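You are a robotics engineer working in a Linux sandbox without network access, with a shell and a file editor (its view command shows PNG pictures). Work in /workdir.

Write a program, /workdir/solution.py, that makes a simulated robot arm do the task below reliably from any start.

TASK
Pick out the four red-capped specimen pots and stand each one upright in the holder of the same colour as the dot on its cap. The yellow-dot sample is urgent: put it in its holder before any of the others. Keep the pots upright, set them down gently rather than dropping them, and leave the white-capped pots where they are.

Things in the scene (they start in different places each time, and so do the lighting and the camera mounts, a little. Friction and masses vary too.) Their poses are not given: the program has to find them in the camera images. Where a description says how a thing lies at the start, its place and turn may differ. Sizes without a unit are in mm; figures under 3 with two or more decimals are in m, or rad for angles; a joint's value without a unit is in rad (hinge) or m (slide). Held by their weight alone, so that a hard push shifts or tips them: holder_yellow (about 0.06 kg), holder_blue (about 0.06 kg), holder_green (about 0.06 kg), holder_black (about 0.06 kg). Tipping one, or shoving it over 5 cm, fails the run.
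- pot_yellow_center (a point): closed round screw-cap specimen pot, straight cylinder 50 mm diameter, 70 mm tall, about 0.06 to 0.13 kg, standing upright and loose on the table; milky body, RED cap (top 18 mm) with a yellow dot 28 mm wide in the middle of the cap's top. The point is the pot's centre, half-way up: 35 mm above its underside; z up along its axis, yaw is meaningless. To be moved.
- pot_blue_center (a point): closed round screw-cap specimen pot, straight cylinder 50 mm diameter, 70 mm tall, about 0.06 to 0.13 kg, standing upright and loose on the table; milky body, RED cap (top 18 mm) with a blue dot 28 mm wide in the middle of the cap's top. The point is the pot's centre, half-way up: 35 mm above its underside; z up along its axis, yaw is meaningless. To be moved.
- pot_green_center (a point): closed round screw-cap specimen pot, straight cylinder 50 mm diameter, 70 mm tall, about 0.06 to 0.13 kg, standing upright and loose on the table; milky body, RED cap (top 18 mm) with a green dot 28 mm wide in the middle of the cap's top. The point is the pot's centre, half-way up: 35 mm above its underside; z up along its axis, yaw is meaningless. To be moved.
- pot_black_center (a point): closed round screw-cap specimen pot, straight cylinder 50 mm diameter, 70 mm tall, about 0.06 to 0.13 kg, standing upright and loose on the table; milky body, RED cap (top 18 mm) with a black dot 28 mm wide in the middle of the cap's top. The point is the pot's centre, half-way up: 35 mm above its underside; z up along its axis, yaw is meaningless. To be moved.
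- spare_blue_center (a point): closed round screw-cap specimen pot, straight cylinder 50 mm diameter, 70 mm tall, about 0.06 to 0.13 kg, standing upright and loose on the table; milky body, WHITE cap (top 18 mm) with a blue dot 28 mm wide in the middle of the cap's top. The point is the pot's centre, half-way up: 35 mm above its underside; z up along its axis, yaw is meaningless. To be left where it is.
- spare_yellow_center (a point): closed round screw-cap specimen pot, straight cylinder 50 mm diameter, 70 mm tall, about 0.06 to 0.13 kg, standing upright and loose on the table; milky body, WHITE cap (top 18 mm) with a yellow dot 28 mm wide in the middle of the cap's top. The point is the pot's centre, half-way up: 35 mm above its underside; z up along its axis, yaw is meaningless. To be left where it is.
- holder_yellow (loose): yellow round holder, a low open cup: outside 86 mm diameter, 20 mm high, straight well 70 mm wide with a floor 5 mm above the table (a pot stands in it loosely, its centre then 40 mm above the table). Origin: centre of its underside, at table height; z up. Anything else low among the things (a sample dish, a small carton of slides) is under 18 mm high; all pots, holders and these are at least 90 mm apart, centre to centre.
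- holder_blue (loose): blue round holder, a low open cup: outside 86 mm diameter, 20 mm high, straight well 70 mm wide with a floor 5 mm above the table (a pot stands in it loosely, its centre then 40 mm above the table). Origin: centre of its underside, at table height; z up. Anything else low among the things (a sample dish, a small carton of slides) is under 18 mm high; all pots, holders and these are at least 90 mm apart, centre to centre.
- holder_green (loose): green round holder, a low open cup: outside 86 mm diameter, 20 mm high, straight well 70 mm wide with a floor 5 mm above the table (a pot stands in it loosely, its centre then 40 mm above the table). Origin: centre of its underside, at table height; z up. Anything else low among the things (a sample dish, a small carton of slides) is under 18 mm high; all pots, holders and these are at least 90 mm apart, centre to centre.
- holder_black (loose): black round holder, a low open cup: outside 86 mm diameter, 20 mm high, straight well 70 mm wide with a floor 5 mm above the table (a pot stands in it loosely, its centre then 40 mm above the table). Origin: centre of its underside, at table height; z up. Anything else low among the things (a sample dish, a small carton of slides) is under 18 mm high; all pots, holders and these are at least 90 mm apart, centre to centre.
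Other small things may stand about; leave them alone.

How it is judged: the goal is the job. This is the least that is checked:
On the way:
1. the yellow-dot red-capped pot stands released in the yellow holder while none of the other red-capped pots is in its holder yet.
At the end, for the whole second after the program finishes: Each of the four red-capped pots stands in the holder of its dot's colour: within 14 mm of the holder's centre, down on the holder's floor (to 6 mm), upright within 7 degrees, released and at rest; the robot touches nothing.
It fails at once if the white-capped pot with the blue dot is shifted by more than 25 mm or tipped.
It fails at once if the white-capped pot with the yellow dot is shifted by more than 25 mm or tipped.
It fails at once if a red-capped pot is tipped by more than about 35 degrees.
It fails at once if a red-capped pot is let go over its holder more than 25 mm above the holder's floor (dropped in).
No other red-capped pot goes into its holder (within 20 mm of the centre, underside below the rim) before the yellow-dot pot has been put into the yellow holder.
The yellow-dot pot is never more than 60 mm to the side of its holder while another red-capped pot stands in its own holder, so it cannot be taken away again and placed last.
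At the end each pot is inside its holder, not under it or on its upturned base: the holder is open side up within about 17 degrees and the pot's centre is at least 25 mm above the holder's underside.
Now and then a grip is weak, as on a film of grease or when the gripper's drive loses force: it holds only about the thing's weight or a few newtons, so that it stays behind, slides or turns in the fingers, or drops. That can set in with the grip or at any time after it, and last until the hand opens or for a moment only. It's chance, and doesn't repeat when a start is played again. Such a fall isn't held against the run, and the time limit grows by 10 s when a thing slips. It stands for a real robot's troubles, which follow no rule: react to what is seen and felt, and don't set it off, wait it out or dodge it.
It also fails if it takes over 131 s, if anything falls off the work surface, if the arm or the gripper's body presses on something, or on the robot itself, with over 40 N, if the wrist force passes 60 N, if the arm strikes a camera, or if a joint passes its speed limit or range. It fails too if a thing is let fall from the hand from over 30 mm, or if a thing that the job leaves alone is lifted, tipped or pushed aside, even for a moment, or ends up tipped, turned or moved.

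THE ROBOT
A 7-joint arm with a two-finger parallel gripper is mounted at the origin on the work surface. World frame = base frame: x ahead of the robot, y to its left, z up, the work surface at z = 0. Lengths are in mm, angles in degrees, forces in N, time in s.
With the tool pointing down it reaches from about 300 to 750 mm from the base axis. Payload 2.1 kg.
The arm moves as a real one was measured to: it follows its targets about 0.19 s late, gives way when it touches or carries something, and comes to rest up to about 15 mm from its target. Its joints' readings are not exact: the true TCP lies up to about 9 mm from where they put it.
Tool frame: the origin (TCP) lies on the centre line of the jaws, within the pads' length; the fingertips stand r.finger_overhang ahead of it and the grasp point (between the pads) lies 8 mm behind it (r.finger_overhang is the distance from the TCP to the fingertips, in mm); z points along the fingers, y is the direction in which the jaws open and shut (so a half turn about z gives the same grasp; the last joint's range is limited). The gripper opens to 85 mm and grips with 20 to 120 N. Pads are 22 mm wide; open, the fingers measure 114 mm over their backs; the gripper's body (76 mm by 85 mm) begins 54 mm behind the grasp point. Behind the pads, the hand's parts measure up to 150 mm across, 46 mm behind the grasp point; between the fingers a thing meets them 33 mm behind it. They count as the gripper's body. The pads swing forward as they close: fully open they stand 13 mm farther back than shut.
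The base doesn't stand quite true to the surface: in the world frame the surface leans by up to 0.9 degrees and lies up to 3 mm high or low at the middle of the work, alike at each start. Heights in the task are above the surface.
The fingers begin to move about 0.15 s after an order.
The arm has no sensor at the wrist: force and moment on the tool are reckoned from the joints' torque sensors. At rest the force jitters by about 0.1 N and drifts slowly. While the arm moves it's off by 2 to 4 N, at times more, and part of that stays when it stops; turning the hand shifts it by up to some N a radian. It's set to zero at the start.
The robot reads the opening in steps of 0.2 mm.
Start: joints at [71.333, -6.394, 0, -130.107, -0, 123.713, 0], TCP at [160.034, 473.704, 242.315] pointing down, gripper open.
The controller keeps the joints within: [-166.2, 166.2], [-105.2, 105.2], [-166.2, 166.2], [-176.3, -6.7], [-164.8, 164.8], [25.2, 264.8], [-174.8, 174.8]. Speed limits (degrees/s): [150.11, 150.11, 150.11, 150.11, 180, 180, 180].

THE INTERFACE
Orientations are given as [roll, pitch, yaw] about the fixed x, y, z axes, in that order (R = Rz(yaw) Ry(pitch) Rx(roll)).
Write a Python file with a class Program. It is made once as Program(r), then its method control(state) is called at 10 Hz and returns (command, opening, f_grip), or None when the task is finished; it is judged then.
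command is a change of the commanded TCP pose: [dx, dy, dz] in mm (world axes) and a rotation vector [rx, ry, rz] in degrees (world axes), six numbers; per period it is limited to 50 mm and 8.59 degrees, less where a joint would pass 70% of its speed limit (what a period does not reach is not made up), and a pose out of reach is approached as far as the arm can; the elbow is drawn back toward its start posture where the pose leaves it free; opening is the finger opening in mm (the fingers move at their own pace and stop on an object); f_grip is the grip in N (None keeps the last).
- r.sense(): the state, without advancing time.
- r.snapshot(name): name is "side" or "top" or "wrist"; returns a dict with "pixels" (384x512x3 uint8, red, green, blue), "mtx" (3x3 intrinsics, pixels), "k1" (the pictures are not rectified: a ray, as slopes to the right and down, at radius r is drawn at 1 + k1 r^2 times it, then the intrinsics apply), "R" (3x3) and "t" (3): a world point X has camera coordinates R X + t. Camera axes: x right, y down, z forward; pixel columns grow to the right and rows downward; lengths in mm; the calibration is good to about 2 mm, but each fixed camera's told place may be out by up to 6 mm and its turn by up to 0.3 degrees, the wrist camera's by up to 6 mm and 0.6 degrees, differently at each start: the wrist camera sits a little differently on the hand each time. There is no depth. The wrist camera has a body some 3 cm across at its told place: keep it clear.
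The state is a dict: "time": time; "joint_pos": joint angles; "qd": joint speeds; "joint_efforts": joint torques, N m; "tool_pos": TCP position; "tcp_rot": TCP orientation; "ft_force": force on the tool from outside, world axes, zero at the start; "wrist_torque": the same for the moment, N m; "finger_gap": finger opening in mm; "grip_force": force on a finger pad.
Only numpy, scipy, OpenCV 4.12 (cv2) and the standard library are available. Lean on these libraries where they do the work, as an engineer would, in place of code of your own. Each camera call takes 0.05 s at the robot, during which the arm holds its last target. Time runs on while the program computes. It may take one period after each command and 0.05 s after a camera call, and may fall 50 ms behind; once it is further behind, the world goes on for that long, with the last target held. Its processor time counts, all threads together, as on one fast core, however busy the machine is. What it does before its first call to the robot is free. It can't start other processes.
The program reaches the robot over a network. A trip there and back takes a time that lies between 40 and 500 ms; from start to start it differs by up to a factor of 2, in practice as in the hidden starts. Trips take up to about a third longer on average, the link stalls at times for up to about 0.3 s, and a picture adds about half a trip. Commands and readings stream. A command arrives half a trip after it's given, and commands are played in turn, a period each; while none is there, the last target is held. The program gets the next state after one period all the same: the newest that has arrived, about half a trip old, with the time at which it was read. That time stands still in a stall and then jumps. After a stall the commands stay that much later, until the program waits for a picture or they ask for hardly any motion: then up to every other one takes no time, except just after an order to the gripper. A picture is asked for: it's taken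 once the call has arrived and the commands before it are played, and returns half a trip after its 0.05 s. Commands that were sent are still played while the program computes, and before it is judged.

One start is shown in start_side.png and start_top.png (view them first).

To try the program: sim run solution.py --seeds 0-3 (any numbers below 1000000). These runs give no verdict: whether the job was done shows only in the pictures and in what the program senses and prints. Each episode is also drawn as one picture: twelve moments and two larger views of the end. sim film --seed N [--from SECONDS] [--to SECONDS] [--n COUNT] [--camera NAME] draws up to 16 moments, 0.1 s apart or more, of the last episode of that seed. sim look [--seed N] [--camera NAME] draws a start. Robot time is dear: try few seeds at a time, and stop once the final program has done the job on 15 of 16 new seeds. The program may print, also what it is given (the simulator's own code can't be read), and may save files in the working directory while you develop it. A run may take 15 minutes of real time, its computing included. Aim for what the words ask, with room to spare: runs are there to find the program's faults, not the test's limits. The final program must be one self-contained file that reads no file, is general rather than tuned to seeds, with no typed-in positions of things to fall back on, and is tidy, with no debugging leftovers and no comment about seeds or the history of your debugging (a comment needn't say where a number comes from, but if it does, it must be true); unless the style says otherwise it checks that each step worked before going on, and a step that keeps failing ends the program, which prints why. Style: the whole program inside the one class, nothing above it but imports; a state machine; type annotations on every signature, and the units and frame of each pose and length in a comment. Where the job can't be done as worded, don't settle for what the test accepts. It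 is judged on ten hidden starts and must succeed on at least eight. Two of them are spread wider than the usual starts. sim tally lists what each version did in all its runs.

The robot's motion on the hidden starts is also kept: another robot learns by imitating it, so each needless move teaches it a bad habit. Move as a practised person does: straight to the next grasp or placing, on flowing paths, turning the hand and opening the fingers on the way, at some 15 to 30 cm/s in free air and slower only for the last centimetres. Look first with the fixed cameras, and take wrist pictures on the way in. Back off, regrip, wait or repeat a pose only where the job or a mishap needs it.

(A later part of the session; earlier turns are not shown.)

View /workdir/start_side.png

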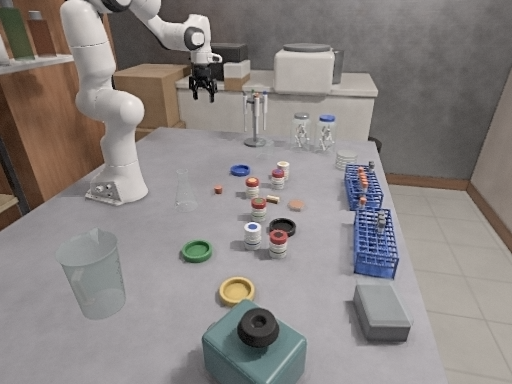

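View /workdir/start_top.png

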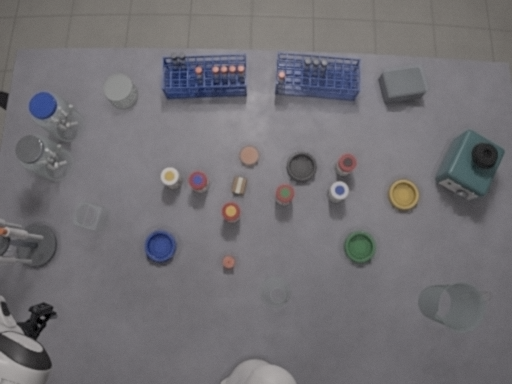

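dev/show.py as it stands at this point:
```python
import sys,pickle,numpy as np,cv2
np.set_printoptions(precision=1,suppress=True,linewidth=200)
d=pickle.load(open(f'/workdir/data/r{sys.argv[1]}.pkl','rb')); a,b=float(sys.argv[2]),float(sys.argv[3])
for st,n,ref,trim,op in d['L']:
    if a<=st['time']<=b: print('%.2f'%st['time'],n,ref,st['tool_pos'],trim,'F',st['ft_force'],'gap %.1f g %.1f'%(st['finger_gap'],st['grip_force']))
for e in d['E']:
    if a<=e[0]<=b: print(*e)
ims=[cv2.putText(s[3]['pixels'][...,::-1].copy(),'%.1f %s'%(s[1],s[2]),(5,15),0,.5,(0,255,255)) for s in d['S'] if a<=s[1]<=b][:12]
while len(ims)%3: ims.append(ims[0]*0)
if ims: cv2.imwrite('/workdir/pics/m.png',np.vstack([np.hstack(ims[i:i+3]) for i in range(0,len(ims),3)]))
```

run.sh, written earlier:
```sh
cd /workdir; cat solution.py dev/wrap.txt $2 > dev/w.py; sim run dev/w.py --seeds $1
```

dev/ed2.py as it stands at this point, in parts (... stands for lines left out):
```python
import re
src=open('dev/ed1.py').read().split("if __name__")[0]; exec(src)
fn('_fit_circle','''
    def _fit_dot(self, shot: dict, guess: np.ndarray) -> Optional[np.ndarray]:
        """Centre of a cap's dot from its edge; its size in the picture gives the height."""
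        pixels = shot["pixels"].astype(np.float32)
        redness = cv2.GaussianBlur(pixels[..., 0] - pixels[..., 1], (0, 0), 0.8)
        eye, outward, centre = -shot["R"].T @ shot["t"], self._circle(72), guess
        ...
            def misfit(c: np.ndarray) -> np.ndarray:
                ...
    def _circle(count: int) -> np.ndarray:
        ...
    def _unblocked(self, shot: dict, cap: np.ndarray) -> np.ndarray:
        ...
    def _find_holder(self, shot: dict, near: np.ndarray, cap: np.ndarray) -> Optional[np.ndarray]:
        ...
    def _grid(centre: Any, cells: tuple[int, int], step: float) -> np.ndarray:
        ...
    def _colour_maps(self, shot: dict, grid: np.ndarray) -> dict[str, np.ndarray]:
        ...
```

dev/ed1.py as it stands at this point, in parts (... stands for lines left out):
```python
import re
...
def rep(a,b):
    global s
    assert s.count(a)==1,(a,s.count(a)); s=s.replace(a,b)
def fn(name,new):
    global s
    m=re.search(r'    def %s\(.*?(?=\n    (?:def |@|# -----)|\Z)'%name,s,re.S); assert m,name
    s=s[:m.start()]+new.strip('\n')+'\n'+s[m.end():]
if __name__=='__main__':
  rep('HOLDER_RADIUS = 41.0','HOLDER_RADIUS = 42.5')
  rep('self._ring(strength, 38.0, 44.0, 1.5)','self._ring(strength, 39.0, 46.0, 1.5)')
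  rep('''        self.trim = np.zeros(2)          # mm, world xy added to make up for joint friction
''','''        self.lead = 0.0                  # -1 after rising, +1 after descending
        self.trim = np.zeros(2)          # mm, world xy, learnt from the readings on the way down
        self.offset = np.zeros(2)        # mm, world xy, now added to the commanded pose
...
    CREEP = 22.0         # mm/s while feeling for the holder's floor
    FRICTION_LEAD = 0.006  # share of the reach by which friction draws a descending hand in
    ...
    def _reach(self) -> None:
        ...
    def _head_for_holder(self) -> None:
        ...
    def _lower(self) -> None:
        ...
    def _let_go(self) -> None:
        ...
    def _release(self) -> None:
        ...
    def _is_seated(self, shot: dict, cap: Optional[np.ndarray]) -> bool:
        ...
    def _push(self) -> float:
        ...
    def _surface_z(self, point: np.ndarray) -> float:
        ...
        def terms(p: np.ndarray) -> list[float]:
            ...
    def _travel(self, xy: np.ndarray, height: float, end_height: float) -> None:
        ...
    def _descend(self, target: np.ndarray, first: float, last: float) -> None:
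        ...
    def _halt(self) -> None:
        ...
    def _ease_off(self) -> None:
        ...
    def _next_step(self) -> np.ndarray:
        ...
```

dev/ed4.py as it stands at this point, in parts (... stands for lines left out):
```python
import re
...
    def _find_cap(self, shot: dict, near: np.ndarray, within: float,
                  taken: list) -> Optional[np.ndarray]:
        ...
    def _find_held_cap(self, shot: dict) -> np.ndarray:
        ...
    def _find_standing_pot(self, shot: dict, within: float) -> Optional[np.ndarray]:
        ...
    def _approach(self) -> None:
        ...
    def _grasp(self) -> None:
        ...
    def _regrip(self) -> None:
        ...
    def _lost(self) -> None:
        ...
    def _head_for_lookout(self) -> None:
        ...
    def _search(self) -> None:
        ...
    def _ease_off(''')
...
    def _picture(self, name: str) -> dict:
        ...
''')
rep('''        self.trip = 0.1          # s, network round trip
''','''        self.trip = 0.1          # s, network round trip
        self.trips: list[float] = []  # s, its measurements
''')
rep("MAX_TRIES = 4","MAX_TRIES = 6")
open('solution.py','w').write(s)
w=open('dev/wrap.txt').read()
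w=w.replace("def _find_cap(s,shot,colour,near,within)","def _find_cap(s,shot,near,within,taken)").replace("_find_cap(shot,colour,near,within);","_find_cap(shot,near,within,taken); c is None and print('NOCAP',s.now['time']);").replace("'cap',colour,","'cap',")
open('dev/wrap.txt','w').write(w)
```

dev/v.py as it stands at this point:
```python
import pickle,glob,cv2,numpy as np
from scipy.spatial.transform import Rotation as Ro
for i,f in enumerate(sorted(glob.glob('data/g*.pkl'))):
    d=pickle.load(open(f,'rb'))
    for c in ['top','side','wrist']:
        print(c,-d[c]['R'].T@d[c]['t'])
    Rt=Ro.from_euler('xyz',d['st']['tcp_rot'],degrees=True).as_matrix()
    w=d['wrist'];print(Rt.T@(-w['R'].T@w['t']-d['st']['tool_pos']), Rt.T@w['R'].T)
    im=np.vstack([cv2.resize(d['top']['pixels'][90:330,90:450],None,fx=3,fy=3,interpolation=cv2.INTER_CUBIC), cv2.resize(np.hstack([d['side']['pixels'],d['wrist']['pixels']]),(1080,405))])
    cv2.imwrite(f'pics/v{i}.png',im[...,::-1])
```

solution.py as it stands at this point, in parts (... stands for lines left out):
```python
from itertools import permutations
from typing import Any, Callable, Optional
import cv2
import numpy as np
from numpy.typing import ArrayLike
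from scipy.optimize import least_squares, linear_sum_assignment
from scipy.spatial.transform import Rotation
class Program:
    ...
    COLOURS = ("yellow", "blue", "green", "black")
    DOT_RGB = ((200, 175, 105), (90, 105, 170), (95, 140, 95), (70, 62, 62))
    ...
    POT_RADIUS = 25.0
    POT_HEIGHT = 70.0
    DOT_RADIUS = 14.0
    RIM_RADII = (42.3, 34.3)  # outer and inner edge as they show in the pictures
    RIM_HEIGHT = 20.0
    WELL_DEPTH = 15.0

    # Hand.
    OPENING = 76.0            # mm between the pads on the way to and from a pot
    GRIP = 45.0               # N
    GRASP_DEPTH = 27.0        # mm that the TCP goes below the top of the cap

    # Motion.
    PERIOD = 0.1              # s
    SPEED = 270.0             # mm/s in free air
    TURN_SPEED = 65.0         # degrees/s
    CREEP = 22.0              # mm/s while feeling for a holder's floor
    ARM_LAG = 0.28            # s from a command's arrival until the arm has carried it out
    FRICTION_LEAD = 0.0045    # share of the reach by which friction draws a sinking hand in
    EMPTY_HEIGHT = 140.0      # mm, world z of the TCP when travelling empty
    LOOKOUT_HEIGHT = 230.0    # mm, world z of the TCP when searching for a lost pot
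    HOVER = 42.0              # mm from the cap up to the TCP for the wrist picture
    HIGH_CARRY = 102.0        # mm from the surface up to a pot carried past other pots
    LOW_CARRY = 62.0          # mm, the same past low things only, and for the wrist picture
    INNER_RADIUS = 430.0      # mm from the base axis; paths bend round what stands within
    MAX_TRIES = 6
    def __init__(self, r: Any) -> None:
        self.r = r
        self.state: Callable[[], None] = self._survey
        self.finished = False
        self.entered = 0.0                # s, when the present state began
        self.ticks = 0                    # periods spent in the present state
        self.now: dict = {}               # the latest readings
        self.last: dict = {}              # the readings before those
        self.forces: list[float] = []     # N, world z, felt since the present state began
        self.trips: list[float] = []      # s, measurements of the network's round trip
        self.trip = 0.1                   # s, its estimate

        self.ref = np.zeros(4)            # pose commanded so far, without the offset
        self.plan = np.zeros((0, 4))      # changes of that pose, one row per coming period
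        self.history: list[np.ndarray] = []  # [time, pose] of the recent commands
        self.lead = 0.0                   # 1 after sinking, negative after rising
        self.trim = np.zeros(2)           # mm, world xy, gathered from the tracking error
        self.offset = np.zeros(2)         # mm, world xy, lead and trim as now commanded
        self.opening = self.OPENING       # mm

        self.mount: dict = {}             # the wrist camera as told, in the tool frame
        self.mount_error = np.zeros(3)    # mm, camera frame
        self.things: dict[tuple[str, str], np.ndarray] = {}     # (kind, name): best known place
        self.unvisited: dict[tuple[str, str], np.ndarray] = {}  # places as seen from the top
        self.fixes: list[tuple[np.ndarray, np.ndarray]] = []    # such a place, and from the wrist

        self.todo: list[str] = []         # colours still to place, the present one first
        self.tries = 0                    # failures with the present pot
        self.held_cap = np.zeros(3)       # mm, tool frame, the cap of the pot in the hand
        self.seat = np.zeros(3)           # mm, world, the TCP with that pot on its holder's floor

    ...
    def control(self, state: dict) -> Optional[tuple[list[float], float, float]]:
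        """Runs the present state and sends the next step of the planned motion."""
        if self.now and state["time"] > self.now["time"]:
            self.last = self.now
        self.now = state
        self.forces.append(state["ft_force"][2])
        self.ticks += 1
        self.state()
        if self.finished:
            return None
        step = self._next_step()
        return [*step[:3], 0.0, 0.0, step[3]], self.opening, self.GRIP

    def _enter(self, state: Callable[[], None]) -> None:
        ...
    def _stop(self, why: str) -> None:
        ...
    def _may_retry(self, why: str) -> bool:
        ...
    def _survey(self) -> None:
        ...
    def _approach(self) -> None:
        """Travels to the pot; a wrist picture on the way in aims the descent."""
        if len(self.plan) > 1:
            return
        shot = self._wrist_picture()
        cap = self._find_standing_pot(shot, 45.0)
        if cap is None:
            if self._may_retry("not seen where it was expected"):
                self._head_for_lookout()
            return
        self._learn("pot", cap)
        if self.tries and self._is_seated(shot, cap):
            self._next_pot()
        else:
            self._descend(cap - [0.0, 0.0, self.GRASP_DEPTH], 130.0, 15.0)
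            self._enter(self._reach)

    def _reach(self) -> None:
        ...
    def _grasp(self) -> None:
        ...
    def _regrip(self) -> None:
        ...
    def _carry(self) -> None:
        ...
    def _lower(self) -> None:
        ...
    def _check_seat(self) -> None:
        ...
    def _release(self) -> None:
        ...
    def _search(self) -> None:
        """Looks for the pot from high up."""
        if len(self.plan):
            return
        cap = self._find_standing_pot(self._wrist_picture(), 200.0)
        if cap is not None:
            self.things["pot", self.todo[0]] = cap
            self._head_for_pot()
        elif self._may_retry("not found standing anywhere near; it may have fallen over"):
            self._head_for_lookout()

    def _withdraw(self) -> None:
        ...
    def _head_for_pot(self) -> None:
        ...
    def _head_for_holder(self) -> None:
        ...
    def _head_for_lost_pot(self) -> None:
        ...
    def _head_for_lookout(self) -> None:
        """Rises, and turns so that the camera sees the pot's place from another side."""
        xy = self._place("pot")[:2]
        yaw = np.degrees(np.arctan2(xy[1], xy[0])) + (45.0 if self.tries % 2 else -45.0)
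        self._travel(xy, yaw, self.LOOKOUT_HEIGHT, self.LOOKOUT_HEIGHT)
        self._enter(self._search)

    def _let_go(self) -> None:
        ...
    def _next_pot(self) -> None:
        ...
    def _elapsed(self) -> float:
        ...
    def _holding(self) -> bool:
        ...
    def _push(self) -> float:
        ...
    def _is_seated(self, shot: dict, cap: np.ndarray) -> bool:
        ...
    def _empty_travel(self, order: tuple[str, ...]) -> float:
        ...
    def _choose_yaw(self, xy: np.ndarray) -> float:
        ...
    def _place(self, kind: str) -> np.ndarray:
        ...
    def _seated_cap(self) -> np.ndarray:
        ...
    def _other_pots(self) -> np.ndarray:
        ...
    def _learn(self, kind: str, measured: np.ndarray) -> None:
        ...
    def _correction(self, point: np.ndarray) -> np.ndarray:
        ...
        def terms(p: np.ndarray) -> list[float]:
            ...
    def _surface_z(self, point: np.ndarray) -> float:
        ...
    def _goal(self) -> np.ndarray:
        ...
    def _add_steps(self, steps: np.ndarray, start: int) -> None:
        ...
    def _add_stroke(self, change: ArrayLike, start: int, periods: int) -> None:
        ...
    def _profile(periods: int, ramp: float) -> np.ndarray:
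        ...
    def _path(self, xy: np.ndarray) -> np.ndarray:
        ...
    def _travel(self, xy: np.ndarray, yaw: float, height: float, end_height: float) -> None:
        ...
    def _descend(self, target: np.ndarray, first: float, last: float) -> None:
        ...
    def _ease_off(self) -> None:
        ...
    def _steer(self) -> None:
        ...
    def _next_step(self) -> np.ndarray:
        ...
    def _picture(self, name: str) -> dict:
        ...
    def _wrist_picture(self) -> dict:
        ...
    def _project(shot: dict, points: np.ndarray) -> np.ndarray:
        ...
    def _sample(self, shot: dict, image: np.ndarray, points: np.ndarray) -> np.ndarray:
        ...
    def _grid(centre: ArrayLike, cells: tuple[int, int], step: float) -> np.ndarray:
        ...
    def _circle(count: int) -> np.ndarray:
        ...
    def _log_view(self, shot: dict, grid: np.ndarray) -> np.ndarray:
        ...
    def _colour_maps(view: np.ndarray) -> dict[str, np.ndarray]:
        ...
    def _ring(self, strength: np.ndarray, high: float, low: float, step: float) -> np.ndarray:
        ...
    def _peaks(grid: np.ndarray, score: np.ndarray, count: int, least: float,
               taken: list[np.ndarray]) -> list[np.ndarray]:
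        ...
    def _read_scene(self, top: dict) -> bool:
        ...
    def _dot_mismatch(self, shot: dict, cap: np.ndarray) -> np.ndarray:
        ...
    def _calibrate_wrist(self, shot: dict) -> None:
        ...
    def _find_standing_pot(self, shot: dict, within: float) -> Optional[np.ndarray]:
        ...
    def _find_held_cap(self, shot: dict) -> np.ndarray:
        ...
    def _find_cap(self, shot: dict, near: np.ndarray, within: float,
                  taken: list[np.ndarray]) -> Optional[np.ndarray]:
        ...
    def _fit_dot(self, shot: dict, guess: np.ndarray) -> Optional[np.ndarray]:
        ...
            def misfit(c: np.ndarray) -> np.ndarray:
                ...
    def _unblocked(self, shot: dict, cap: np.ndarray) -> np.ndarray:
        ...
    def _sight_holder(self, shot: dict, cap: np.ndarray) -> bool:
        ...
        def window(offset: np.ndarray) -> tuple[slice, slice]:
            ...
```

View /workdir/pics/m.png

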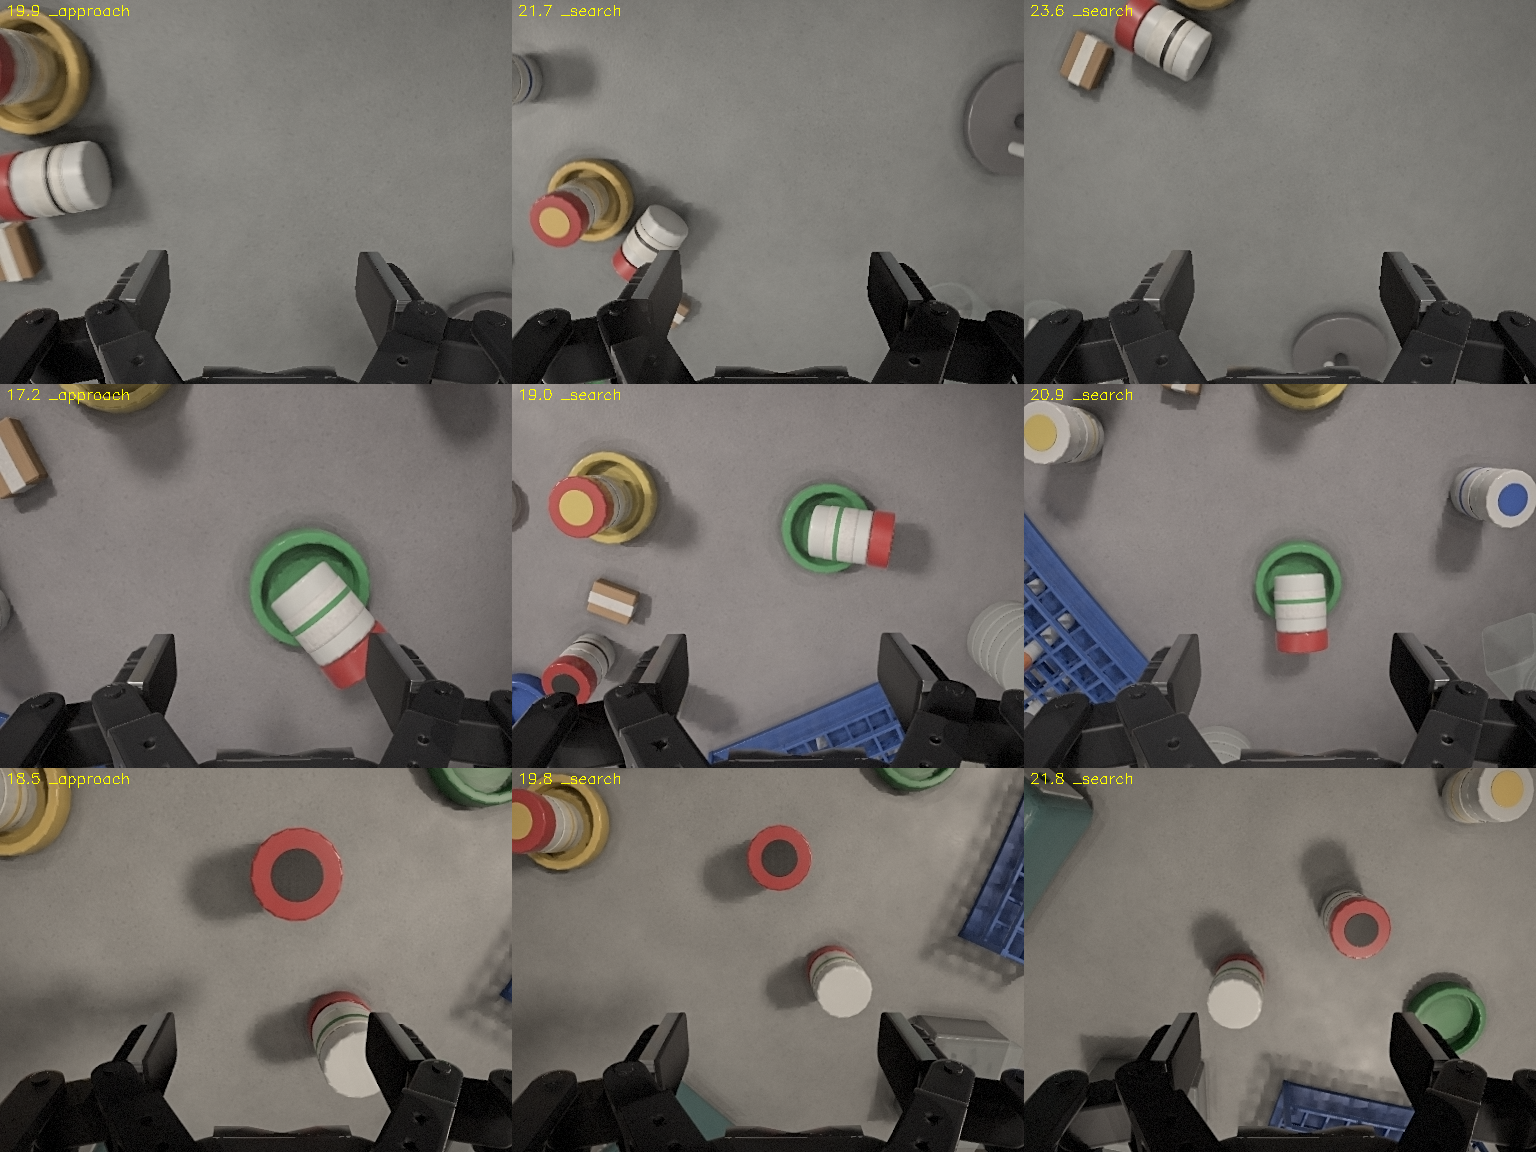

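```bash
cd /workdir; python3 - <<'E'
exec(open('dev/ed1.py').read().split("if __name__")[0])
rep("    GRASP_DEPTH =","    HARD_GRIP = 110.0         # N, asked for while the grip is felt to weaken\n    GRASP_DEPTH =")
rep('''        self.opening = self.OPENING       # mm
''','''        self.opening = self.OPENING       # mm
        self.grip = self.GRIP             # N
''')
rep('''        return [*step[:3], 0.0, 0.0, step[3]], self.opening, self.GRIP
''','''        if self.state not in (self._carry, self._lower, self._check_seat):
            self.grip = self.GRIP
        elif self.ticks and self.now["grip_force"] < 0.6 * self.GRIP:
            self.grip = self.HARD_GRIP
        return [*step[:3], 0.0, 0.0, step[3]], self.opening, self.grip
''')
rep("asked for while the grip is felt to weaken","asked for once the grip is felt to weaken")
rep('''                self._head_for_lookout()
            return''','''                self.lookouts = [45.0, -45.0]
                self._head_for_lookout()
            return''')
rep('''        elif self._may_retry("not found standing anywhere near; it may have fallen over"):
            self._head_for_lookout()
''','''        elif self.lookouts:
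            self._head_for_lookout()
        else:
            self._stop(f"the {self.todo[0]}-dot pot stands nowhere near; it may have fallen over")
''')
rep("(45.0 if self.tries % 2 else -45.0)","self.lookouts.pop()")
rep('''        self.held_cap = np.zeros(3) ''','''        self.lookouts: list[float] = []   # degrees of yaw, off the bearing, left to search from
        self.held_cap = np.zeros(3) ''')
open('solution.py','w').write(s)
w=open('dev/wrap.txt').read()
w=w.replace("and not getattr(s,'wk',0): s.wk=1; print('WEAK',s.now['time'],s.now['grip_force'])",": print('w%.0f'%s.now['grip_force'],end=' ')")
open('dev/wrap.txt','w').write(w)
E
bash dev/run.sh 100-107 2>&1 | cut -c1-260 | grep -v "grasp miss\|drawn"
```

```text
seed 100: ran (35.1 s)
  peaks (forces smoothed over 0.04 s; joint_speed as a share of its limit): {'wrist_N': 8.36, 'joint_speed': 0.38}
  printed:
    10.5    held [ -0.8  -0.3 -25.8] holder [412.5 211.5  21.1] miss [1.3 0.6] above -6.9 push 2.8 lower 1.7 seat [ 3.1 -0.2 -7.1]  ([ 7.  11.2]) ([-0.7  0.7])
    18.0    held [ -5.1   0.  -29.2] holder [713.7  13.   16. ] miss [ 0.5 -0.5] above 2.3 push 3.8 lower 1.2 seat [ 6.9 -1.   0.8]  ([ 4.2 -3.5]) ([-1.4  1.4])
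    25.0    held [ -0.1   0.  -28.5] holder [571.1  29.4  16.2] miss [ 0.5 -0.1] above 2.0 push 2.3 lower 1.4 seat [2.6 0.2 0.7]  ([-6.3  2.8]) ([-0.7  0.7])
    32.6    held [  0.4  -0.1 -29.6] holder [613.1 240.3  12.4] miss [ 1.2 -1. ] above 1.5 push 2.3 lower 1.4 seat [ 3.8 -0.3  0.1]  ([-2.8  2.8]) ([-1.4  0. ])
    All four pots stand in their holders.
    log 6b52c0eb trip 0.11 t 33.7
seed 101: ran (36.36 s)
  peaks (forces smoothed over 0.04 s; joint_speed as a share of its limit): {'wrist_N': 8.1, 'joint_speed': 0.31}
  printed:
    9.6    held [ -0.1  -0.4 -25.5] holder [541.7 132.4  20.7] miss [-0.8 -0.7] above -5.4 push 3.5 lower 1.9 seat [ 0.  -1.9 -5. ]  ([ 1.4 -6.3]) ([0.  0.7])
    17.8    held [ -1.   -0.2 -27.2] holder [636.9  19.3  18.2] miss [ 0.3 -0.3] above 0.4 push 4.2 lower 1.2 seat [ 2.  -0.5 -1.1]  ([ 2.8 -1.4]) ([-0.7  1.4])
    24.5    held [ -1.6  -0.1 -28. ] holder [ 441.4 -113.9   19.2] miss [-1.6  0.1] above 0.2 push 4.0 lower 1.3 seat [ 0.8 -2.   0.2]  ([-2.8 -1.4]) ([-1.4  2.1])
    33.9    held [ -1.6  -0.  -25.6] holder [357.5 415.8  11.7] miss [ 1.6 -0.7] above 0.3 push 2.9 lower 1.5 seat [ 4.6 -0.9 -0.3]  ([ 1.4 23.1]) ([-0.7  0.7])
    All four pots stand in their holders.
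    log 46aea26d trip 0.07 t 35.0
seed 102: ran (32.02 s)
  peaks (forces smoothed over 0.04 s; joint_speed as a share of its limit): {'wrist_N': 10.54, 'joint_speed': 0.4}
  printed:
    w9 w8 w8 w8 w8 w8 w8 w8 w8 w8 w8 w8 w8 w8 w8 w8 w8 w8 w8 w8 w8 w8 w8 w8 w8 w8 8.6    held [ -2.    0.4 -26.8] holder [ 557.9 -175.6   20.6] miss [0.9 0.1] above 1.3 push 5.7 lower 1.6 seat [2.8 0.2 0.5]  ([ 3.5 -7. ]) ([-0.7  1.4])
    15.9    held [ -0.    0.1 -28.4] holder [ 375.4 -245.7   21.1] miss [-1.5  1.6] above 0.6 push 4.5 lower 1.3 seat [ 0.4  0.7 -0.4]  ([-0.7 -2.1]) ([0.  0.7])
    w30 w29 w29 w29 w29 w29 w29 w29 w29 w29 w29 w29 w29 w29 w29 w29 w29 w29 w29 w29 w29 w29 w29 w29 w29 22.6    held [ -1.1   0.5 -26.3] holder [706.9  29.2  20.4] miss [ 1.3 -1.3] above -0.7 push 2.2 lower 1.3 seat [ 1.8 -0.2 -2.3]  ([ 3.5 -5.6]) ([0.  0.7])
    29.6    held [ -0.6   0.3 -25. ] holder [635.9 151.8  18.9] miss [-0.4 -1. ] above -2.9 push 9.3 lower 1.3 seat [ 1.5 -1.6 -3.2]  ([5.6 0.7]) ([-1.4  1.4])
    All four pots stand in their holders.
    log 1edffcce trip 0.09 t 30.6
seed 103: ran (35.38 s)
  peaks (forces smoothed over 0.04 s; joint_speed as a share of its limit): {'wrist_N': 9.32, 'joint_speed': 0.31}
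  printed:
    w6 10.5    held [ -1.5  -0.1 -23.4] holder [520.4 108.8  21.4] miss [ 1.1 -1.3] above -4.4 push 5.5 lower 1.7 seat [ 0.1 -0.9 -5.7]  ([-0.7 -2.8]) ([0.  0.7])
    16.9    held [  1.   -0.4 -25.9] holder [679.3 -12.4  17.3] miss [0.3 0.4] above 0.1 push 2.6 lower 1.3 seat [ 0.2 -1.4  0.6]  ([ 4.2 -2.1]) ([-0.7  0.7])
    24.3    held [  0.7  -0.3 -25.4] holder [494.5 -40.8  18.5] miss [-2.  -0.2] above -0.6 push 8.9 lower 1.3 seat [-0.3 -1.7 -0.3]  ([-1.4  0. ]) ([-0.7  0.7])
    32.9    held [ -3.8  -0.1 -26.7] holder [ 575.4 -129.    19.8] miss [1.3 1.7] above 0.8 push 2.3 lower 1.3 seat [ 4.   1.7 -0.5]  ([ 1.4 -2.8]) ([-0.7  1.4])
    All four pots stand in their holders.
    log 4a3696c4 trip 0.10 t 34.0
seed 104: ran (34.59 s)
  peaks (forces smoothed over 0.04 s; joint_speed as a share of its limit): {'wrist_N': 13.36, 'joint_speed': 0.4}
  printed:
    w15 w14 w14 w14 w14 w14 w14 w14 w14 w14 w14 w14 w14 w14 w14 w14 w14 w14 w14 w14 w14 w14 w14 w14 w14 w14 w14 w14 7.9    held [ -0.9   0.2 -26.6] holder [420.8 -54.8  16.2] miss [-0.4  0.5] above -1.8 push 10.6 lower 1.8 seat [0.8 0.2 1.8]  ([ -1.4 -12.6]) (
    w12 w11 w11 w11 w11 w11 w11 w11 w11 w11 w11 w11 w11 w11 w11 w11 w11 w11 w11 w11 w11 w11 w11 w11 w11 w11 w11 w11 w11 w11 w11 w11 w11 w11 w11 w11 w11 16.1    held [ -2.3   0.2 -28.1] holder [628.5 135.   16. ] miss [ 3.8 -0.3] above -0.8 push 4.0 lower 1.6 s
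    24.9    held [ -1.8   0.  -28. ] holder [ 517.6 -164.9   20.1] miss [0.  0.1] above -0.2 push 5.5 lower 1.4 seat [ 3.7 -0.7 -1.2]  ([-1.4 -5.6]) ([-0.7  1.4])
    32.0    held [ -0.3  -0.3 -25.6] holder [ 468.4 -337.6   22.9] miss [-0.8  1.1] above -0.3 push 3.0 lower 1.4 seat [ 0.  -0.8  0.1]  ([0. 0.]) ([0.  1.4])
    All four pots stand in their holders.
    log 644762cf trip 0.13 t 33.1
seed 105: ran (35.39 s)
  peaks (forces smoothed over 0.04 s; joint_speed as a share of its limit): {'wrist_N': 8.58, 'joint_speed': 0.39}
  printed:
    w5 w5 w4 w2 !!! 5.5 _carry The yellow-dot pot: it slipped from the fingers.
    seat [-96.8 219.7  -6.4] 
    11.0    held [  2.9   0.2 -26.3] holder [ 557.6 -187.9   15.8] miss [-0.8  1.2] above 2.2 push 3.5 lower 1.2 seat [2.1 2.6 0.7]  ([ 3.5 -4.2]) ([-1.4  0.7])
    18.3    held [  1.4   0.1 -27.5] holder [550.3 -44.8  15.9] miss [1.2 0.1] above 2.9 push 3.2 lower 1.2 seat [ 3.8 -0.1  1.8]  ([1.4 0. ]) ([-1.4  0.7])
    25.0    held [ -0.4   0.3 -27.7] holder [702.7 -89.5  16.5] miss [-3.   1.5] above 5.0 push 24.6 lower 0.9 seat [0.8 1.9 2.9]  ([2.1 0. ]) ([-0.7  0.7])
    32.9    held [  1.8   0.  -21.6] holder [510.7 353.4  13.4] miss [0.3 1.9] above -4.0 push 3.8 lower 1.5 seat [ 2.9  2.7 -5.4]  ([2.8 2.1]) ([-0.7  0. ])
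    All four pots stand in their holders.
    log 4f6f3cdc trip 0.09 t 34.0
seed 106: ran (32.96 s)
  peaks (forces smoothed over 0.04 s; joint_speed as a share of its limit): {'wrist_N': 9.21, 'joint_speed': 0.29}
  printed:
    8.2    held [ -3.   -0.7 -26.8] holder [ 442.9 -123.5   16. ] miss [-2.7  0.5] above 3.1 push 2.8 lower 1.2 seat [-3.9 -1.8  3.7]  ([-3.5  2.1]) ([0.7 1.4])
    15.2    held [ -3.2  -0.5 -27.8] holder [491.1  16.5  16.9] miss [-1.  -0.7] above 0.8 push 2.6 lower 1.2 seat [ 0.9 -1.5  0.5]  ([-2.8  0.7]) ([-1.4  1.4])
    22.1    held [ -5.4  -0.6 -31.7] holder [712.1  45.1  16.4] miss [ 1.2 -0.2] above 6.3 push 3.6 lower 1.1 seat [ 4.8 -1.2  3.4]  ([ 4.2 -2.8]) ([-0.7  2.8])
    30.5    held [  0.   -0.3 -26.5] holder [457.3 211.8  14.6] miss [ 0.3 -0.1] above 0.6 push 4.8 lower 1.3 seat [ 2.2 -1.3  0.4]  ([-2.1  3.5]) ([-1.4  1.4])
    All four pots stand in their holders.
    log 3077af43 trip 0.08 t 31.5
seed 107: ran (31.93 s)
  peaks (forces smoothed over 0.04 s; joint_speed as a share of its limit): {'wrist_N': 7.94, 'joint_speed': 0.4}
  printed:
    8.7    held [  0.4  -0.4 -25.7] holder [ 517.3 -310.9   23. ] miss [-1.7  1.9] above -0.3 push 11.2 lower 1.3 seat [-0.7 -0.6 -0.3]  ([-8.4  0. ]) ([0.  2.1])
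    15.2    held [  0.8  -0.3 -28.4] holder [ 445.8 -144.    20. ] miss [-1.8 -0.2] above -0.1 push 3.5 lower 1.4 seat [ 0.1 -1.6 -1.5]  ([-3.5 -0.7]) ([0.  1.4])
    22.3    held [ -1.7  -0.5 -25.7] holder [475.5 214.5  14.7] miss [-1.7 -0.9] above -1.3 push 11.5 lower 1.3 seat [-0.2 -3.4 -1.1]  ([-2.8  5.6]) ([-0.7  1.4])
    29.3    held [ -2.8  -0.  -26.6] holder [510.   72.6  16.1] miss [-1.6 -0.1] above 1.2 push 3.0 lower 1.4 seat [-0.2 -1.7  1.1]  ([ 0.7 -1.4]) ([0.  1.4])
    All four pots stand in their holders.
    log 62d5837f trip 0.07 t 30.6
8 run
```

```bash
cd /workdir; cat > dev/an.py <<'E'
import sys; sys.path.insert(0,'.')
from solution import *
import pickle
np.set_printoptions(precision=1,suppress=True,linewidth=220)
for id in sys.argv[1:]:
    d=pickle.load(open(f'data/r{id}.pkl','rb')); p=Program(None); p._read_scene(d['S'][0][3]); raw=p.things
    E={e[0]:e for e in d['E'] if e[1]=='cap'}; print(id)
    for s in d['S']:
        if s[2] in('_approach','_release') and E[s[1]][-2] is not None:
            c=s[5][0]; cap=E[s[1]][-2]; k='pot' if s[2]=='_approach' else 'holder'; m=cap if k=='pot' else d['things'][k,c]
            print('  %-7s%-7s'%(k,c),raw[k,c][:2],'err',(m-raw[k,c])[:2],'zres %.1f'%(cap[2]-70-5*(k!='pot')-(-2.4+.002*(cap[0]-550)-.0145*cap[1])))
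E
python3 dev/an.py 46aea26d 4f6f3cdc 3077af43 6b52c0eb; python3 dev/show.py 4f6f3cdc 19 30 >/dev/null
```

View /workdir/pics/m.png

```text
46aea26d
  pot    yellow  [ 645. -123.] err [  0.4 -11.1] zres 1.2
  holder yellow  [540. 147.] err [  1.7 -13.9] zres 0.0
  pot    green   [ 435. -249.] err [-0.7 -8.7] zres 0.4
  holder green   [633.  33.] err [  3.2 -12.3] zres -0.4
  pot    blue    [ 579. -174.] err [ -0.8 -10.2] zres -1.4
  holder blue    [ 444. -102.] err [-4.  -9.8] zres 0.4
  pot    black   [ 432. -351.] err [-4.2 -7.4] zres 2.4
  holder black   [354. 408.] err [2.8 8.5] zres 0.2
4f6f3cdc
  pot    yellow  [456.  51.] err [ -1.1 -14.8] zres -1.8
  pot    yellow  [456.  51.] err [  1.2 -15.1] zres -2.5
  holder yellow  [ 555. -171.] err [  1.2 -16.2] zres -3.8
  pot    green   [ 390. -258.] err [ -6.4 -16.8] zres -0.9
  holder green   [549. -30.] err [ -0.1 -14.1] zres -0.6
  pot    black   [ 438. -111.] err [ -7.5 -15.9] zres 0.5
  holder black   [699. -75.] err [  3.  -13.8] zres 0.2
  pot    blue    [399. 390.] err [-1.7 -7.7] zres 1.2
  holder blue    [507. 360.] err [ 3.  -6.6] zres -4.4
3077af43
  pot    yellow  [570. 222.] err [9.  0.7] zres -1.2
  holder yellow  [ 441. -126.] err [2.6 3.9] zres 0.5
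  pot    blue    [ 552. -222.] err [ 0.3 -5.5] zres -1.1
  holder blue    [489.  15.] err [0.7 2.9] zres 0.2
  pot    green   [ 642. -153.] err [ 3.6 -5.3] zres 0.1
  holder green   [702.  51.] err [ 9.4 -3.1] zres 2.5
  pot    black   [ 468. -237.] err [ 1.3 -4.1] zres 0.9
  holder black   [453. 204.] err [2.9 9.2] zres 0.7
6b52c0eb
  pot    yellow  [ 459. -282.] err [ 1.1 -1.7] zres 1.0
  holder yellow  [405. 201.] err [ 6.8 11.2] zres -0.3
  pot    green   [555. 348.] err [13.4  7.7] zres -3.1
  holder green   [702.  15.] err [10.3 -0.6] zres -1.0
  pot    black   [ 552. -132.] err [3.8 0.3] zres -1.6
  holder black   [570.  24.] err [0.4 6.1] zres -0.4
  pot    blue    [ 480. -105.] err [3.3 1.6] zres -3.4
  holder blue    [606. 231.] err [5.7 9.3] zres -1.7
```

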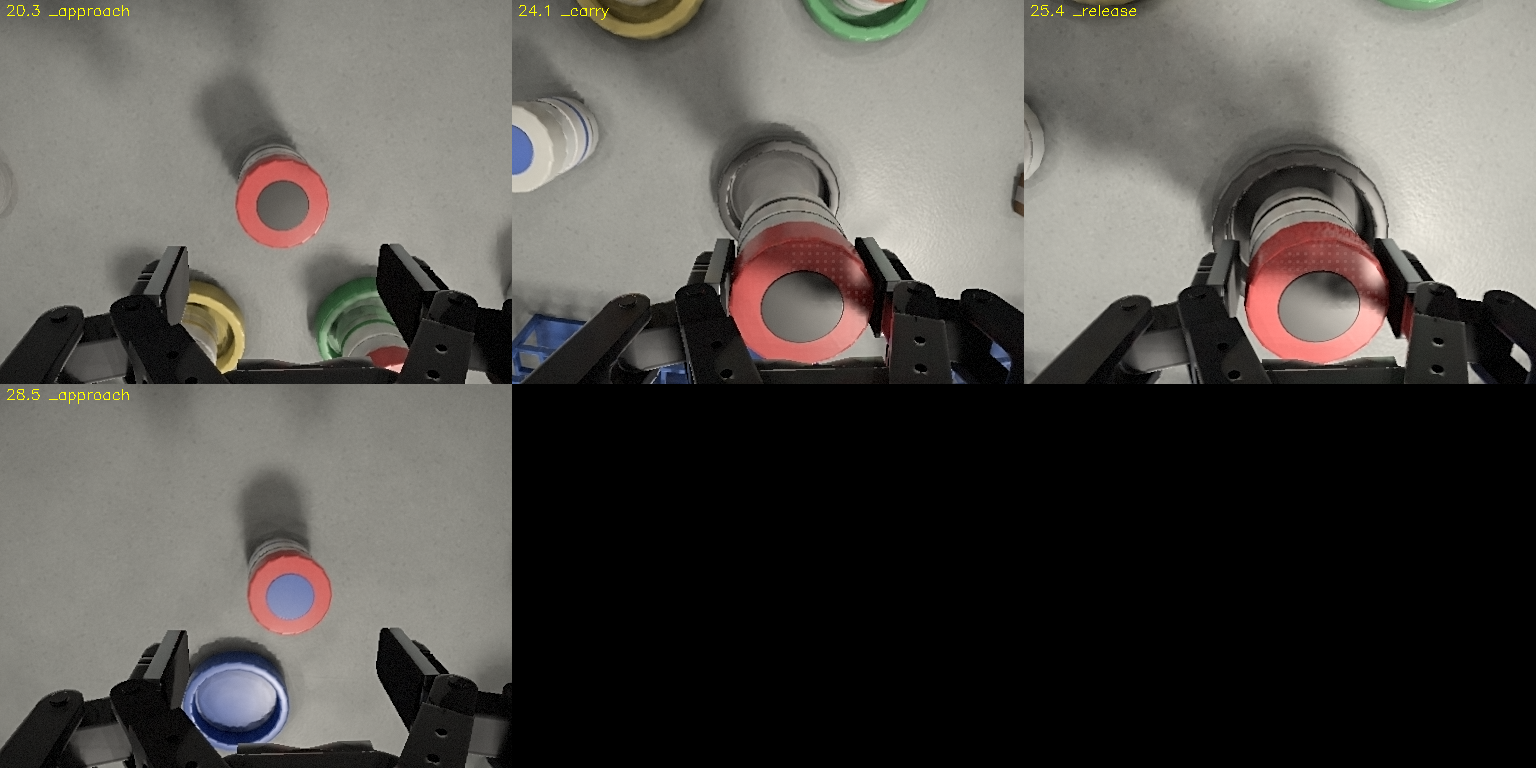

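```bash
cd /workdir; cat > dev/an2.py <<'E'
import sys; sys.path.insert(0,'.')
from solution import *
import pickle,glob
np.set_printoptions(precision=1,suppress=True,linewidth=220)
logs=[d for d in (pickle.load(open(f,'rb')) for f in glob.glob('data/r*.pkl')) if 'things' in d]
def seqs(blur):
    class P(Program):
        def _ring(s,*a):
            r=super()._ring(*a); return cv2.GaussianBlur(r,(0,0),blur) if blur else r
    out=[]
    for d in logs:
        p=P(None); assert p._read_scene(d['S'][0][3]); raw=dict(p.things); E={e[0]:e for e in d['E'] if e[1]=='cap'}; q=[]
        for s in d['S']:
            if s[2] in('_approach','_release') and s[1] in E and E[s[1]][-2] is not None:
                c=s[5][0]; cap=E[s[1]][-2]; k='pot' if s[2]=='_approach' else 'holder'; m=cap if k=='pot' else np.r_[d['things'][k,c][:2],cap[2]-55]
                if (k,c) in raw: r=raw.pop((k,c)); q.append((k,c,r,m-r))
        out.append(q)
    return out
for blur in (0,.8,1.2):
    Q=seqs(blur)
    for reg in ([.25,.4,.25,99],[.25,.4,.25,.4],[.25,.5,.4,.6],[.25,.4,.25,1]):
        R=[]
        for q in Q:
            T=lambda p:[1,(p[0]-550)/400,p[1]/400,(p[1]/400)**2]
            for i,(k,c,r,e) in enumerate(q):
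                if i==0: continue
                co=np.linalg.lstsq(np.vstack([np.diag(reg)]+[T(x[2]) for x in q[:i]]),np.vstack([np.zeros((4,3))]+[x[3] for x in q[:i]]),rcond=None)[0]; R.append(e-T(r)@co)
        R=np.array(R); n=np.linalg.norm(R[:,:2],axis=1); print(blur,reg,'rms',np.sqrt((R**2).mean(0)),'xy top',np.sort(n)[-4:],'z',R[:,2].min().round(1),R[:,2].max().round(1))
    print(' first',np.sort([np.linalg.norm(q[0][3][:2]) for q in Q])[-4:])
E
python3 dev/an2.py
```

```text
0 [0.25, 0.4, 0.25, 99] rms [4.  4.7 3.4] xy top [13.7 15.  15.1 23.8] z -12.6 13.3
0 [0.25, 0.4, 0.25, 0.4] rms [4.3 4.8 3.4] xy top [15.8 16.  16.5 24. ] z -10.2 11.8
0 [0.25, 0.5, 0.4, 0.6] rms [4.1 4.6 3.4] xy top [13.7 13.8 14.3 23.1] z -10.5 10.2
0 [0.25, 0.4, 0.25, 1] rms [4.  4.7 3.4] xy top [13.7 15.  15.3 23.9] z -12.0 13.0
 first [17.3 19.9 20.6 20.7]
Traceback (most recent call last):
  File "/workdir/dev/an2.py", line 20, in <module>
    Q=seqs(blur)
  File "/workdir/dev/an2.py", line 12, in seqs
    p=P(None); assert p._read_scene(d['S'][0][3]); raw=dict(p.things); E={e[0]:e for e in d['E'] if e[1]=='cap'}; q=[]
                      ~~~~~~~~~~~~~^^^^^^^^^^^^^^
AssertionError
```

```bash
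cd /workdir; for s in $(seq 200 259); do f=$(sim look --seed $s --camera top | cut -d' ' -f2); mv $f data/looks/t$s.png; done
cat > dev/an3.py <<'E'
import sys; sys.path.insert(0,'.')
from solution import *
import pickle,glob
D=pickle.load(open(sorted(glob.glob('data/g*.pkl'))[0],'rb'))
shots=[(f,d['S'][0][3]) for f,d in ((f,pickle.load(open(f,'rb'))) for f in glob.glob('data/r*.pkl'))]
shots+=[(f,dict(D['top'],pixels=cv2.imread(f)[...,::-1].copy())) for f in sorted(glob.glob('data/looks/t*.png')+glob.glob('data/looks/look*.png'))]
class P(Program):
    def _peaks(s,grid,score,count,least,taken):
        pk=super()._peaks(grid,score,count+1,0.02,taken); v=[float(score[np.all(grid==p,axis=2)][0]) for p in pk]+[0]*5; s.m.append((v[count-1],v[count])); return super()._peaks(grid,score,count,least,taken)
M=[];out=[]
for f,s in shots:
    p=P(None); p.m=[]; ok=p._read_scene(s)
    if not ok: print('FAIL',f,p.m); out.append((-1,s,p)); continue
    mm=[(lambda m:np.delete(m,k).min()-m[k])(p._dot_mismatch(s,p.things['pot',c])) for k,c in enumerate(p.COLOURS)]
    if min(mm)<100: print('dot',f,np.round(mm))
    M.append(p.m); out.append((min(a-b for a,b in p.m),s,p))
M=np.array(M); np.set_printoptions(precision=2,suppress=True)
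for i,n in enumerate(['red','yellow','blue','green','black','white']): print(n,'true',np.sort(M[:,i,0])[:4],'false',np.sort(M[:,i,1])[-4:],'gap',np.sort(M[:,i,0]-M[:,i,1])[:4])
out.sort(key=lambda x:x[0]); ims=[]
for _,s,p in out[:6]:
    im=cv2.resize(s['pixels'][...,::-1],None,fx=2,fy=2); print(np.round(p.m,2).tolist())
    for (k,c),v in p.things.items():
        u=(p._project(s,v)*2+.5).astype(int); cv2.circle(im,tuple(u),2,(255,255,0),-1); cv2.putText(im,k[0]+c[:3],tuple(u+[14,-14]),0,.5,(0,0,0))
    ims.append(im[170:620,160:900])
cv2.imwrite('pics/m.png',np.vstack([np.hstack(ims[i:i+2]) for i in (0,2,4)]))
E
python3 dev/an3.py
```

View /workdir/pics/m.png

```text
dot data/looks/t218.png [1186.  917.   -8.  651.]
red true [0.27 0.42 0.42 0.43] false [0.2  0.2  0.21 0.21] gap [0.13 0.25 0.26 0.27]
yellow true [0.65 0.67 0.67 0.67] false [0.32 0.32 0.33 0.36] gap [0.35 0.37 0.38 0.39]
blue true [0.65 0.66 0.68 0.69] false [0.37 0.37 0.38 0.45] gap [0.29 0.34 0.34 0.34]
green true [0.55 0.59 0.6  0.6 ] false [0.32 0.34 0.35 0.39] gap [0.27 0.28 0.3  0.31]
black true [0.6  0.61 0.62 0.63] false [0.43 0.44 0.44 0.46] gap [0.23 0.25 0.25 0.25]
white true [0.72 0.76 0.76 0.77] false [0.61 0.63 0.63 0.67] gap [0.15 0.18 0.19 0.19]
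[[0.27, 0.14], [0.75, 0.25], [0.74, 0.24], [0.66, 0.25], [0.8, 0.46], [0.81, 0.49]]
[[0.53, 0.19], [0.73, 0.18], [0.72, 0.36], [0.69, 0.25], [0.74, 0.32], [0.82, 0.67]]
[[0.55, 0.12], [0.68, 0.24], [0.7, 0.23], [0.62, 0.24], [0.64, 0.26], [0.76, 0.58]]
[[0.55, 0.15], [0.74, 0.25], [0.75, 0.28], [0.67, 0.26], [0.71, 0.3], [0.72, 0.53]]
[[0.54, 0.18], [0.74, 0.23], [0.72, 0.38], [0.68, 0.26], [0.73, 0.35], [0.82, 0.63]]
[[0.46, 0.16], [0.75, 0.25], [0.74, 0.28], [0.66, 0.28], [0.72, 0.33], [0.83, 0.63]]
```

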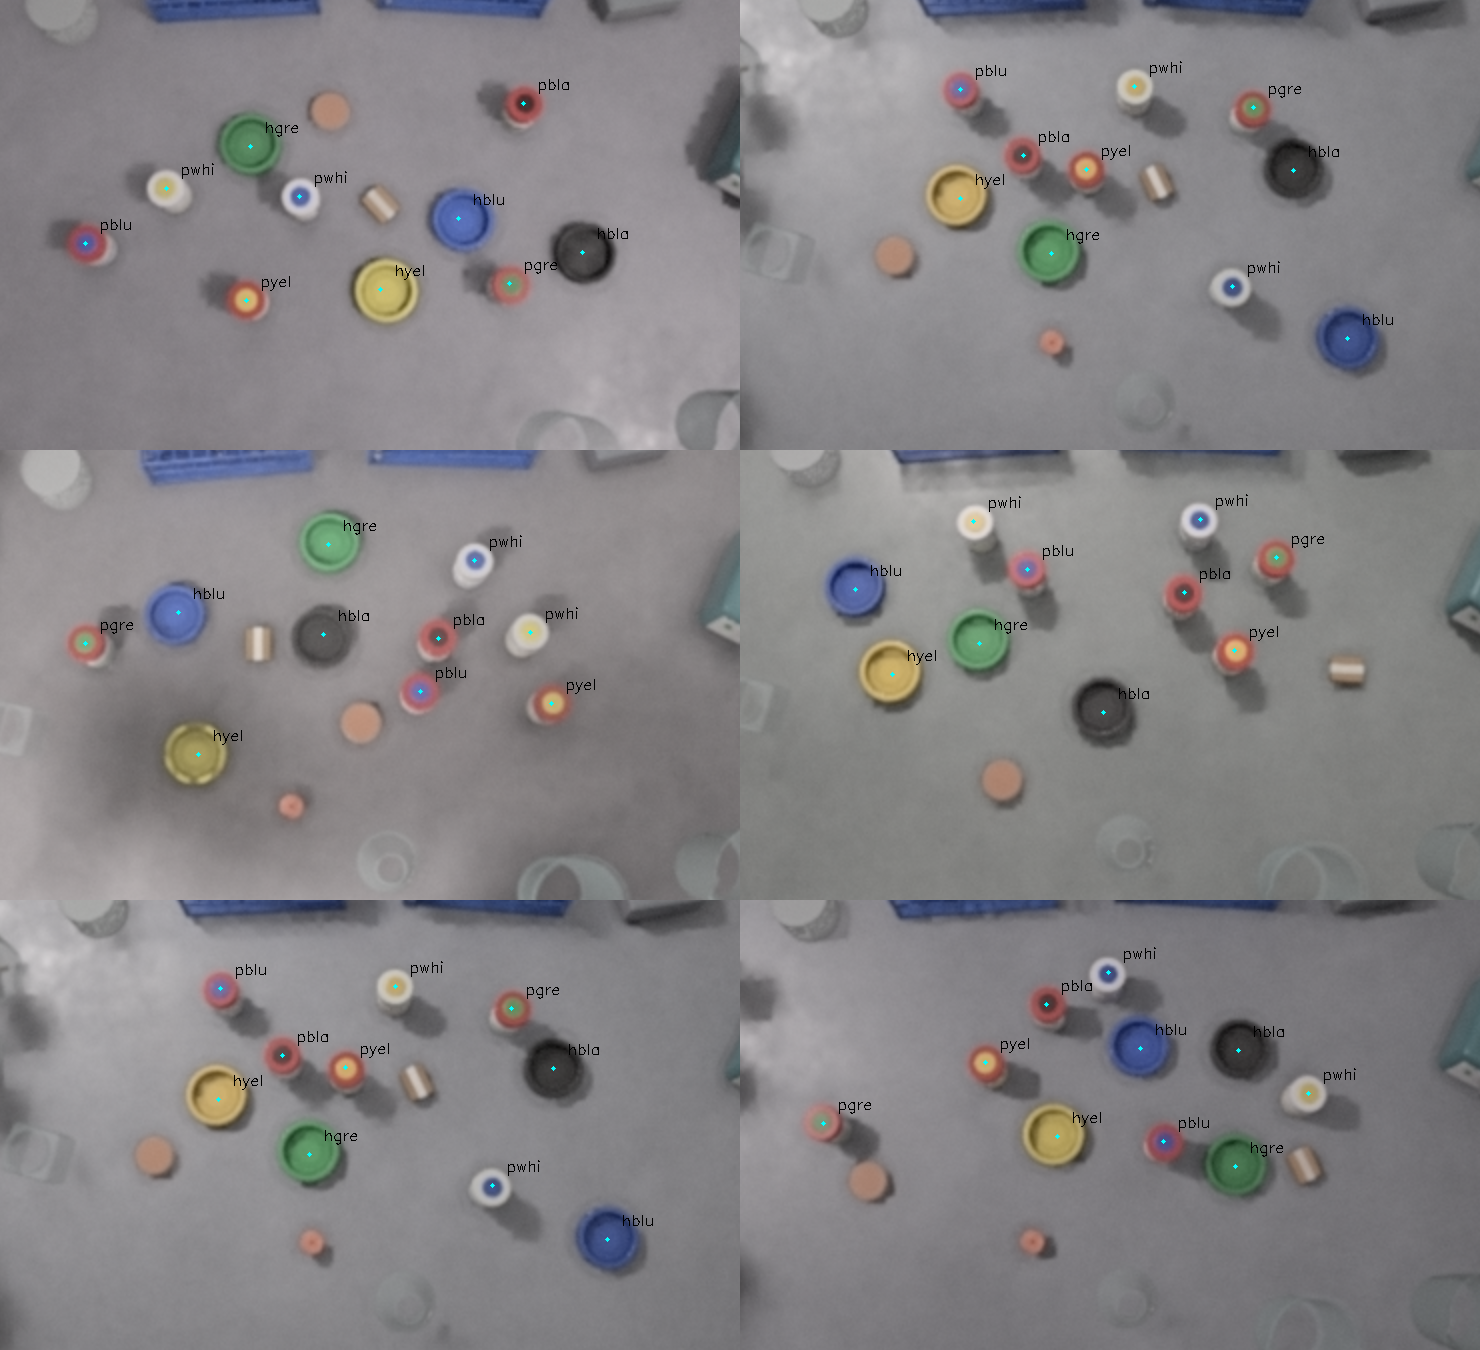

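```bash
cd /workdir; cat > dev/an4.py <<'E'
src=open('dev/an2.py').read().split('def seqs')[0]; exec(src)
D=pickle.load(open(sorted(glob.glob('data/g*.pkl'))[0],'rb'))
shots=[d['S'][0][3] for d in logs]+[dict(D['top'],pixels=cv2.imread(f)[...,::-1].copy()) for f in sorted(glob.glob('data/looks/t*.png')+glob.glob('data/looks/look*.png'))]
p=Program(None); grid=p._grid((510,0,70),(105,190),3.); r=np.hypot(grid[...,0],grid[...,1]); inr=(r>280)&(r<830)
V=[p._log_view(s,grid) for s in shots]; np.set_printoptions(precision=2)
for feat in (0,1):
  for a,b,c in [(20,31,8),(20,32,3),(21,33,0),(19,32,0)]:
    M=[]
    for v in V:
        m=p._colour_maps(v)['red'] if feat==0 else v[...,0]-v[...,1]
        sc=np.minimum(p._ring(m,a,b,3),p._ring(m,a,c,3))*inr; pk=p._peaks(grid,sc,5,.02,[]); M.append([sc[np.all(grid==q,axis=2)][0] for q in pk[3:5]])
    M=np.array(M); print(feat,a,b,c,np.sort(M[:,0])[:4],np.sort(M[:,1])[-3:],np.sort(M[:,0]-M[:,1])[:3])
low=grid-[0,0,50]
for a,b,bl in [(38,49,0),(38,49,1.5),(39,47,1),(37,48,2),(36,50,2.5)]:
    E=[];G=[]
    for d in logs:
        s=d['S'][0][3]; mp=p._colour_maps(p._log_view(s,low)); e=[];X=[]
        for c in p.COLOURS:
            sc=p._ring(mp[c],a,b,3); sc=cv2.GaussianBlur(sc,(0,0),bl) if bl else sc
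            h=d['things']['holder',c]; sc=sc*(np.linalg.norm(low-h,axis=2)<40); q=p._peaks(low,sc,1,.1,[])[0]; e.append((h-q)[:2]); G.append(sc.max())
        e=np.array(e); E.append(e-e.mean(0))
    print(a,b,bl,np.sqrt((np.array(E)**2).mean((0,2))),min(G))
E
python3 dev/an4.py
```

```text
0 20 31 8 [0.27 0.42 0.42 0.43] [0.2  0.21 0.21] [0.13 0.25 0.26]
0 20 32 3 [0.59 0.62 0.65 0.65] [0.31 0.31 0.32] [0.34 0.41 0.41]
0 21 33 0 [0.59 0.62 0.65 0.66] [0.34 0.34 0.34] [0.31 0.36 0.39]
0 19 32 0 [0.52 0.59 0.6  0.61] [0.35 0.37 0.37] [0.25 0.27 0.28]
1 20 31 8 [0.28 0.42 0.43 0.43] [0.19 0.19 0.21] [0.15 0.26 0.28]
1 20 32 3 [0.62 0.63 0.66 0.67] [0.31 0.31 0.32] [0.38 0.41 0.43]
1 21 33 0 [0.62 0.63 0.68 0.68] [0.34 0.34 0.34] [0.35 0.36 0.41]
1 19 32 0 [0.59 0.62 0.67 0.67] [0.35 0.37 0.37] [0.27 0.35 0.36]
38 49 0 [4.   3.66 4.2  4.42] 0.5932129
38 49 1.5 [3.17 2.94 3.48 4.44] 0.48895735
39 47 1 [3.88 3.42 3.82 4.45] 0.51374364
37 48 2 [2.83 2.96 3.09 4.32] 0.3556397
36 50 2.5 [2.82 2.97 3.06 4.41] 0.3292864
```

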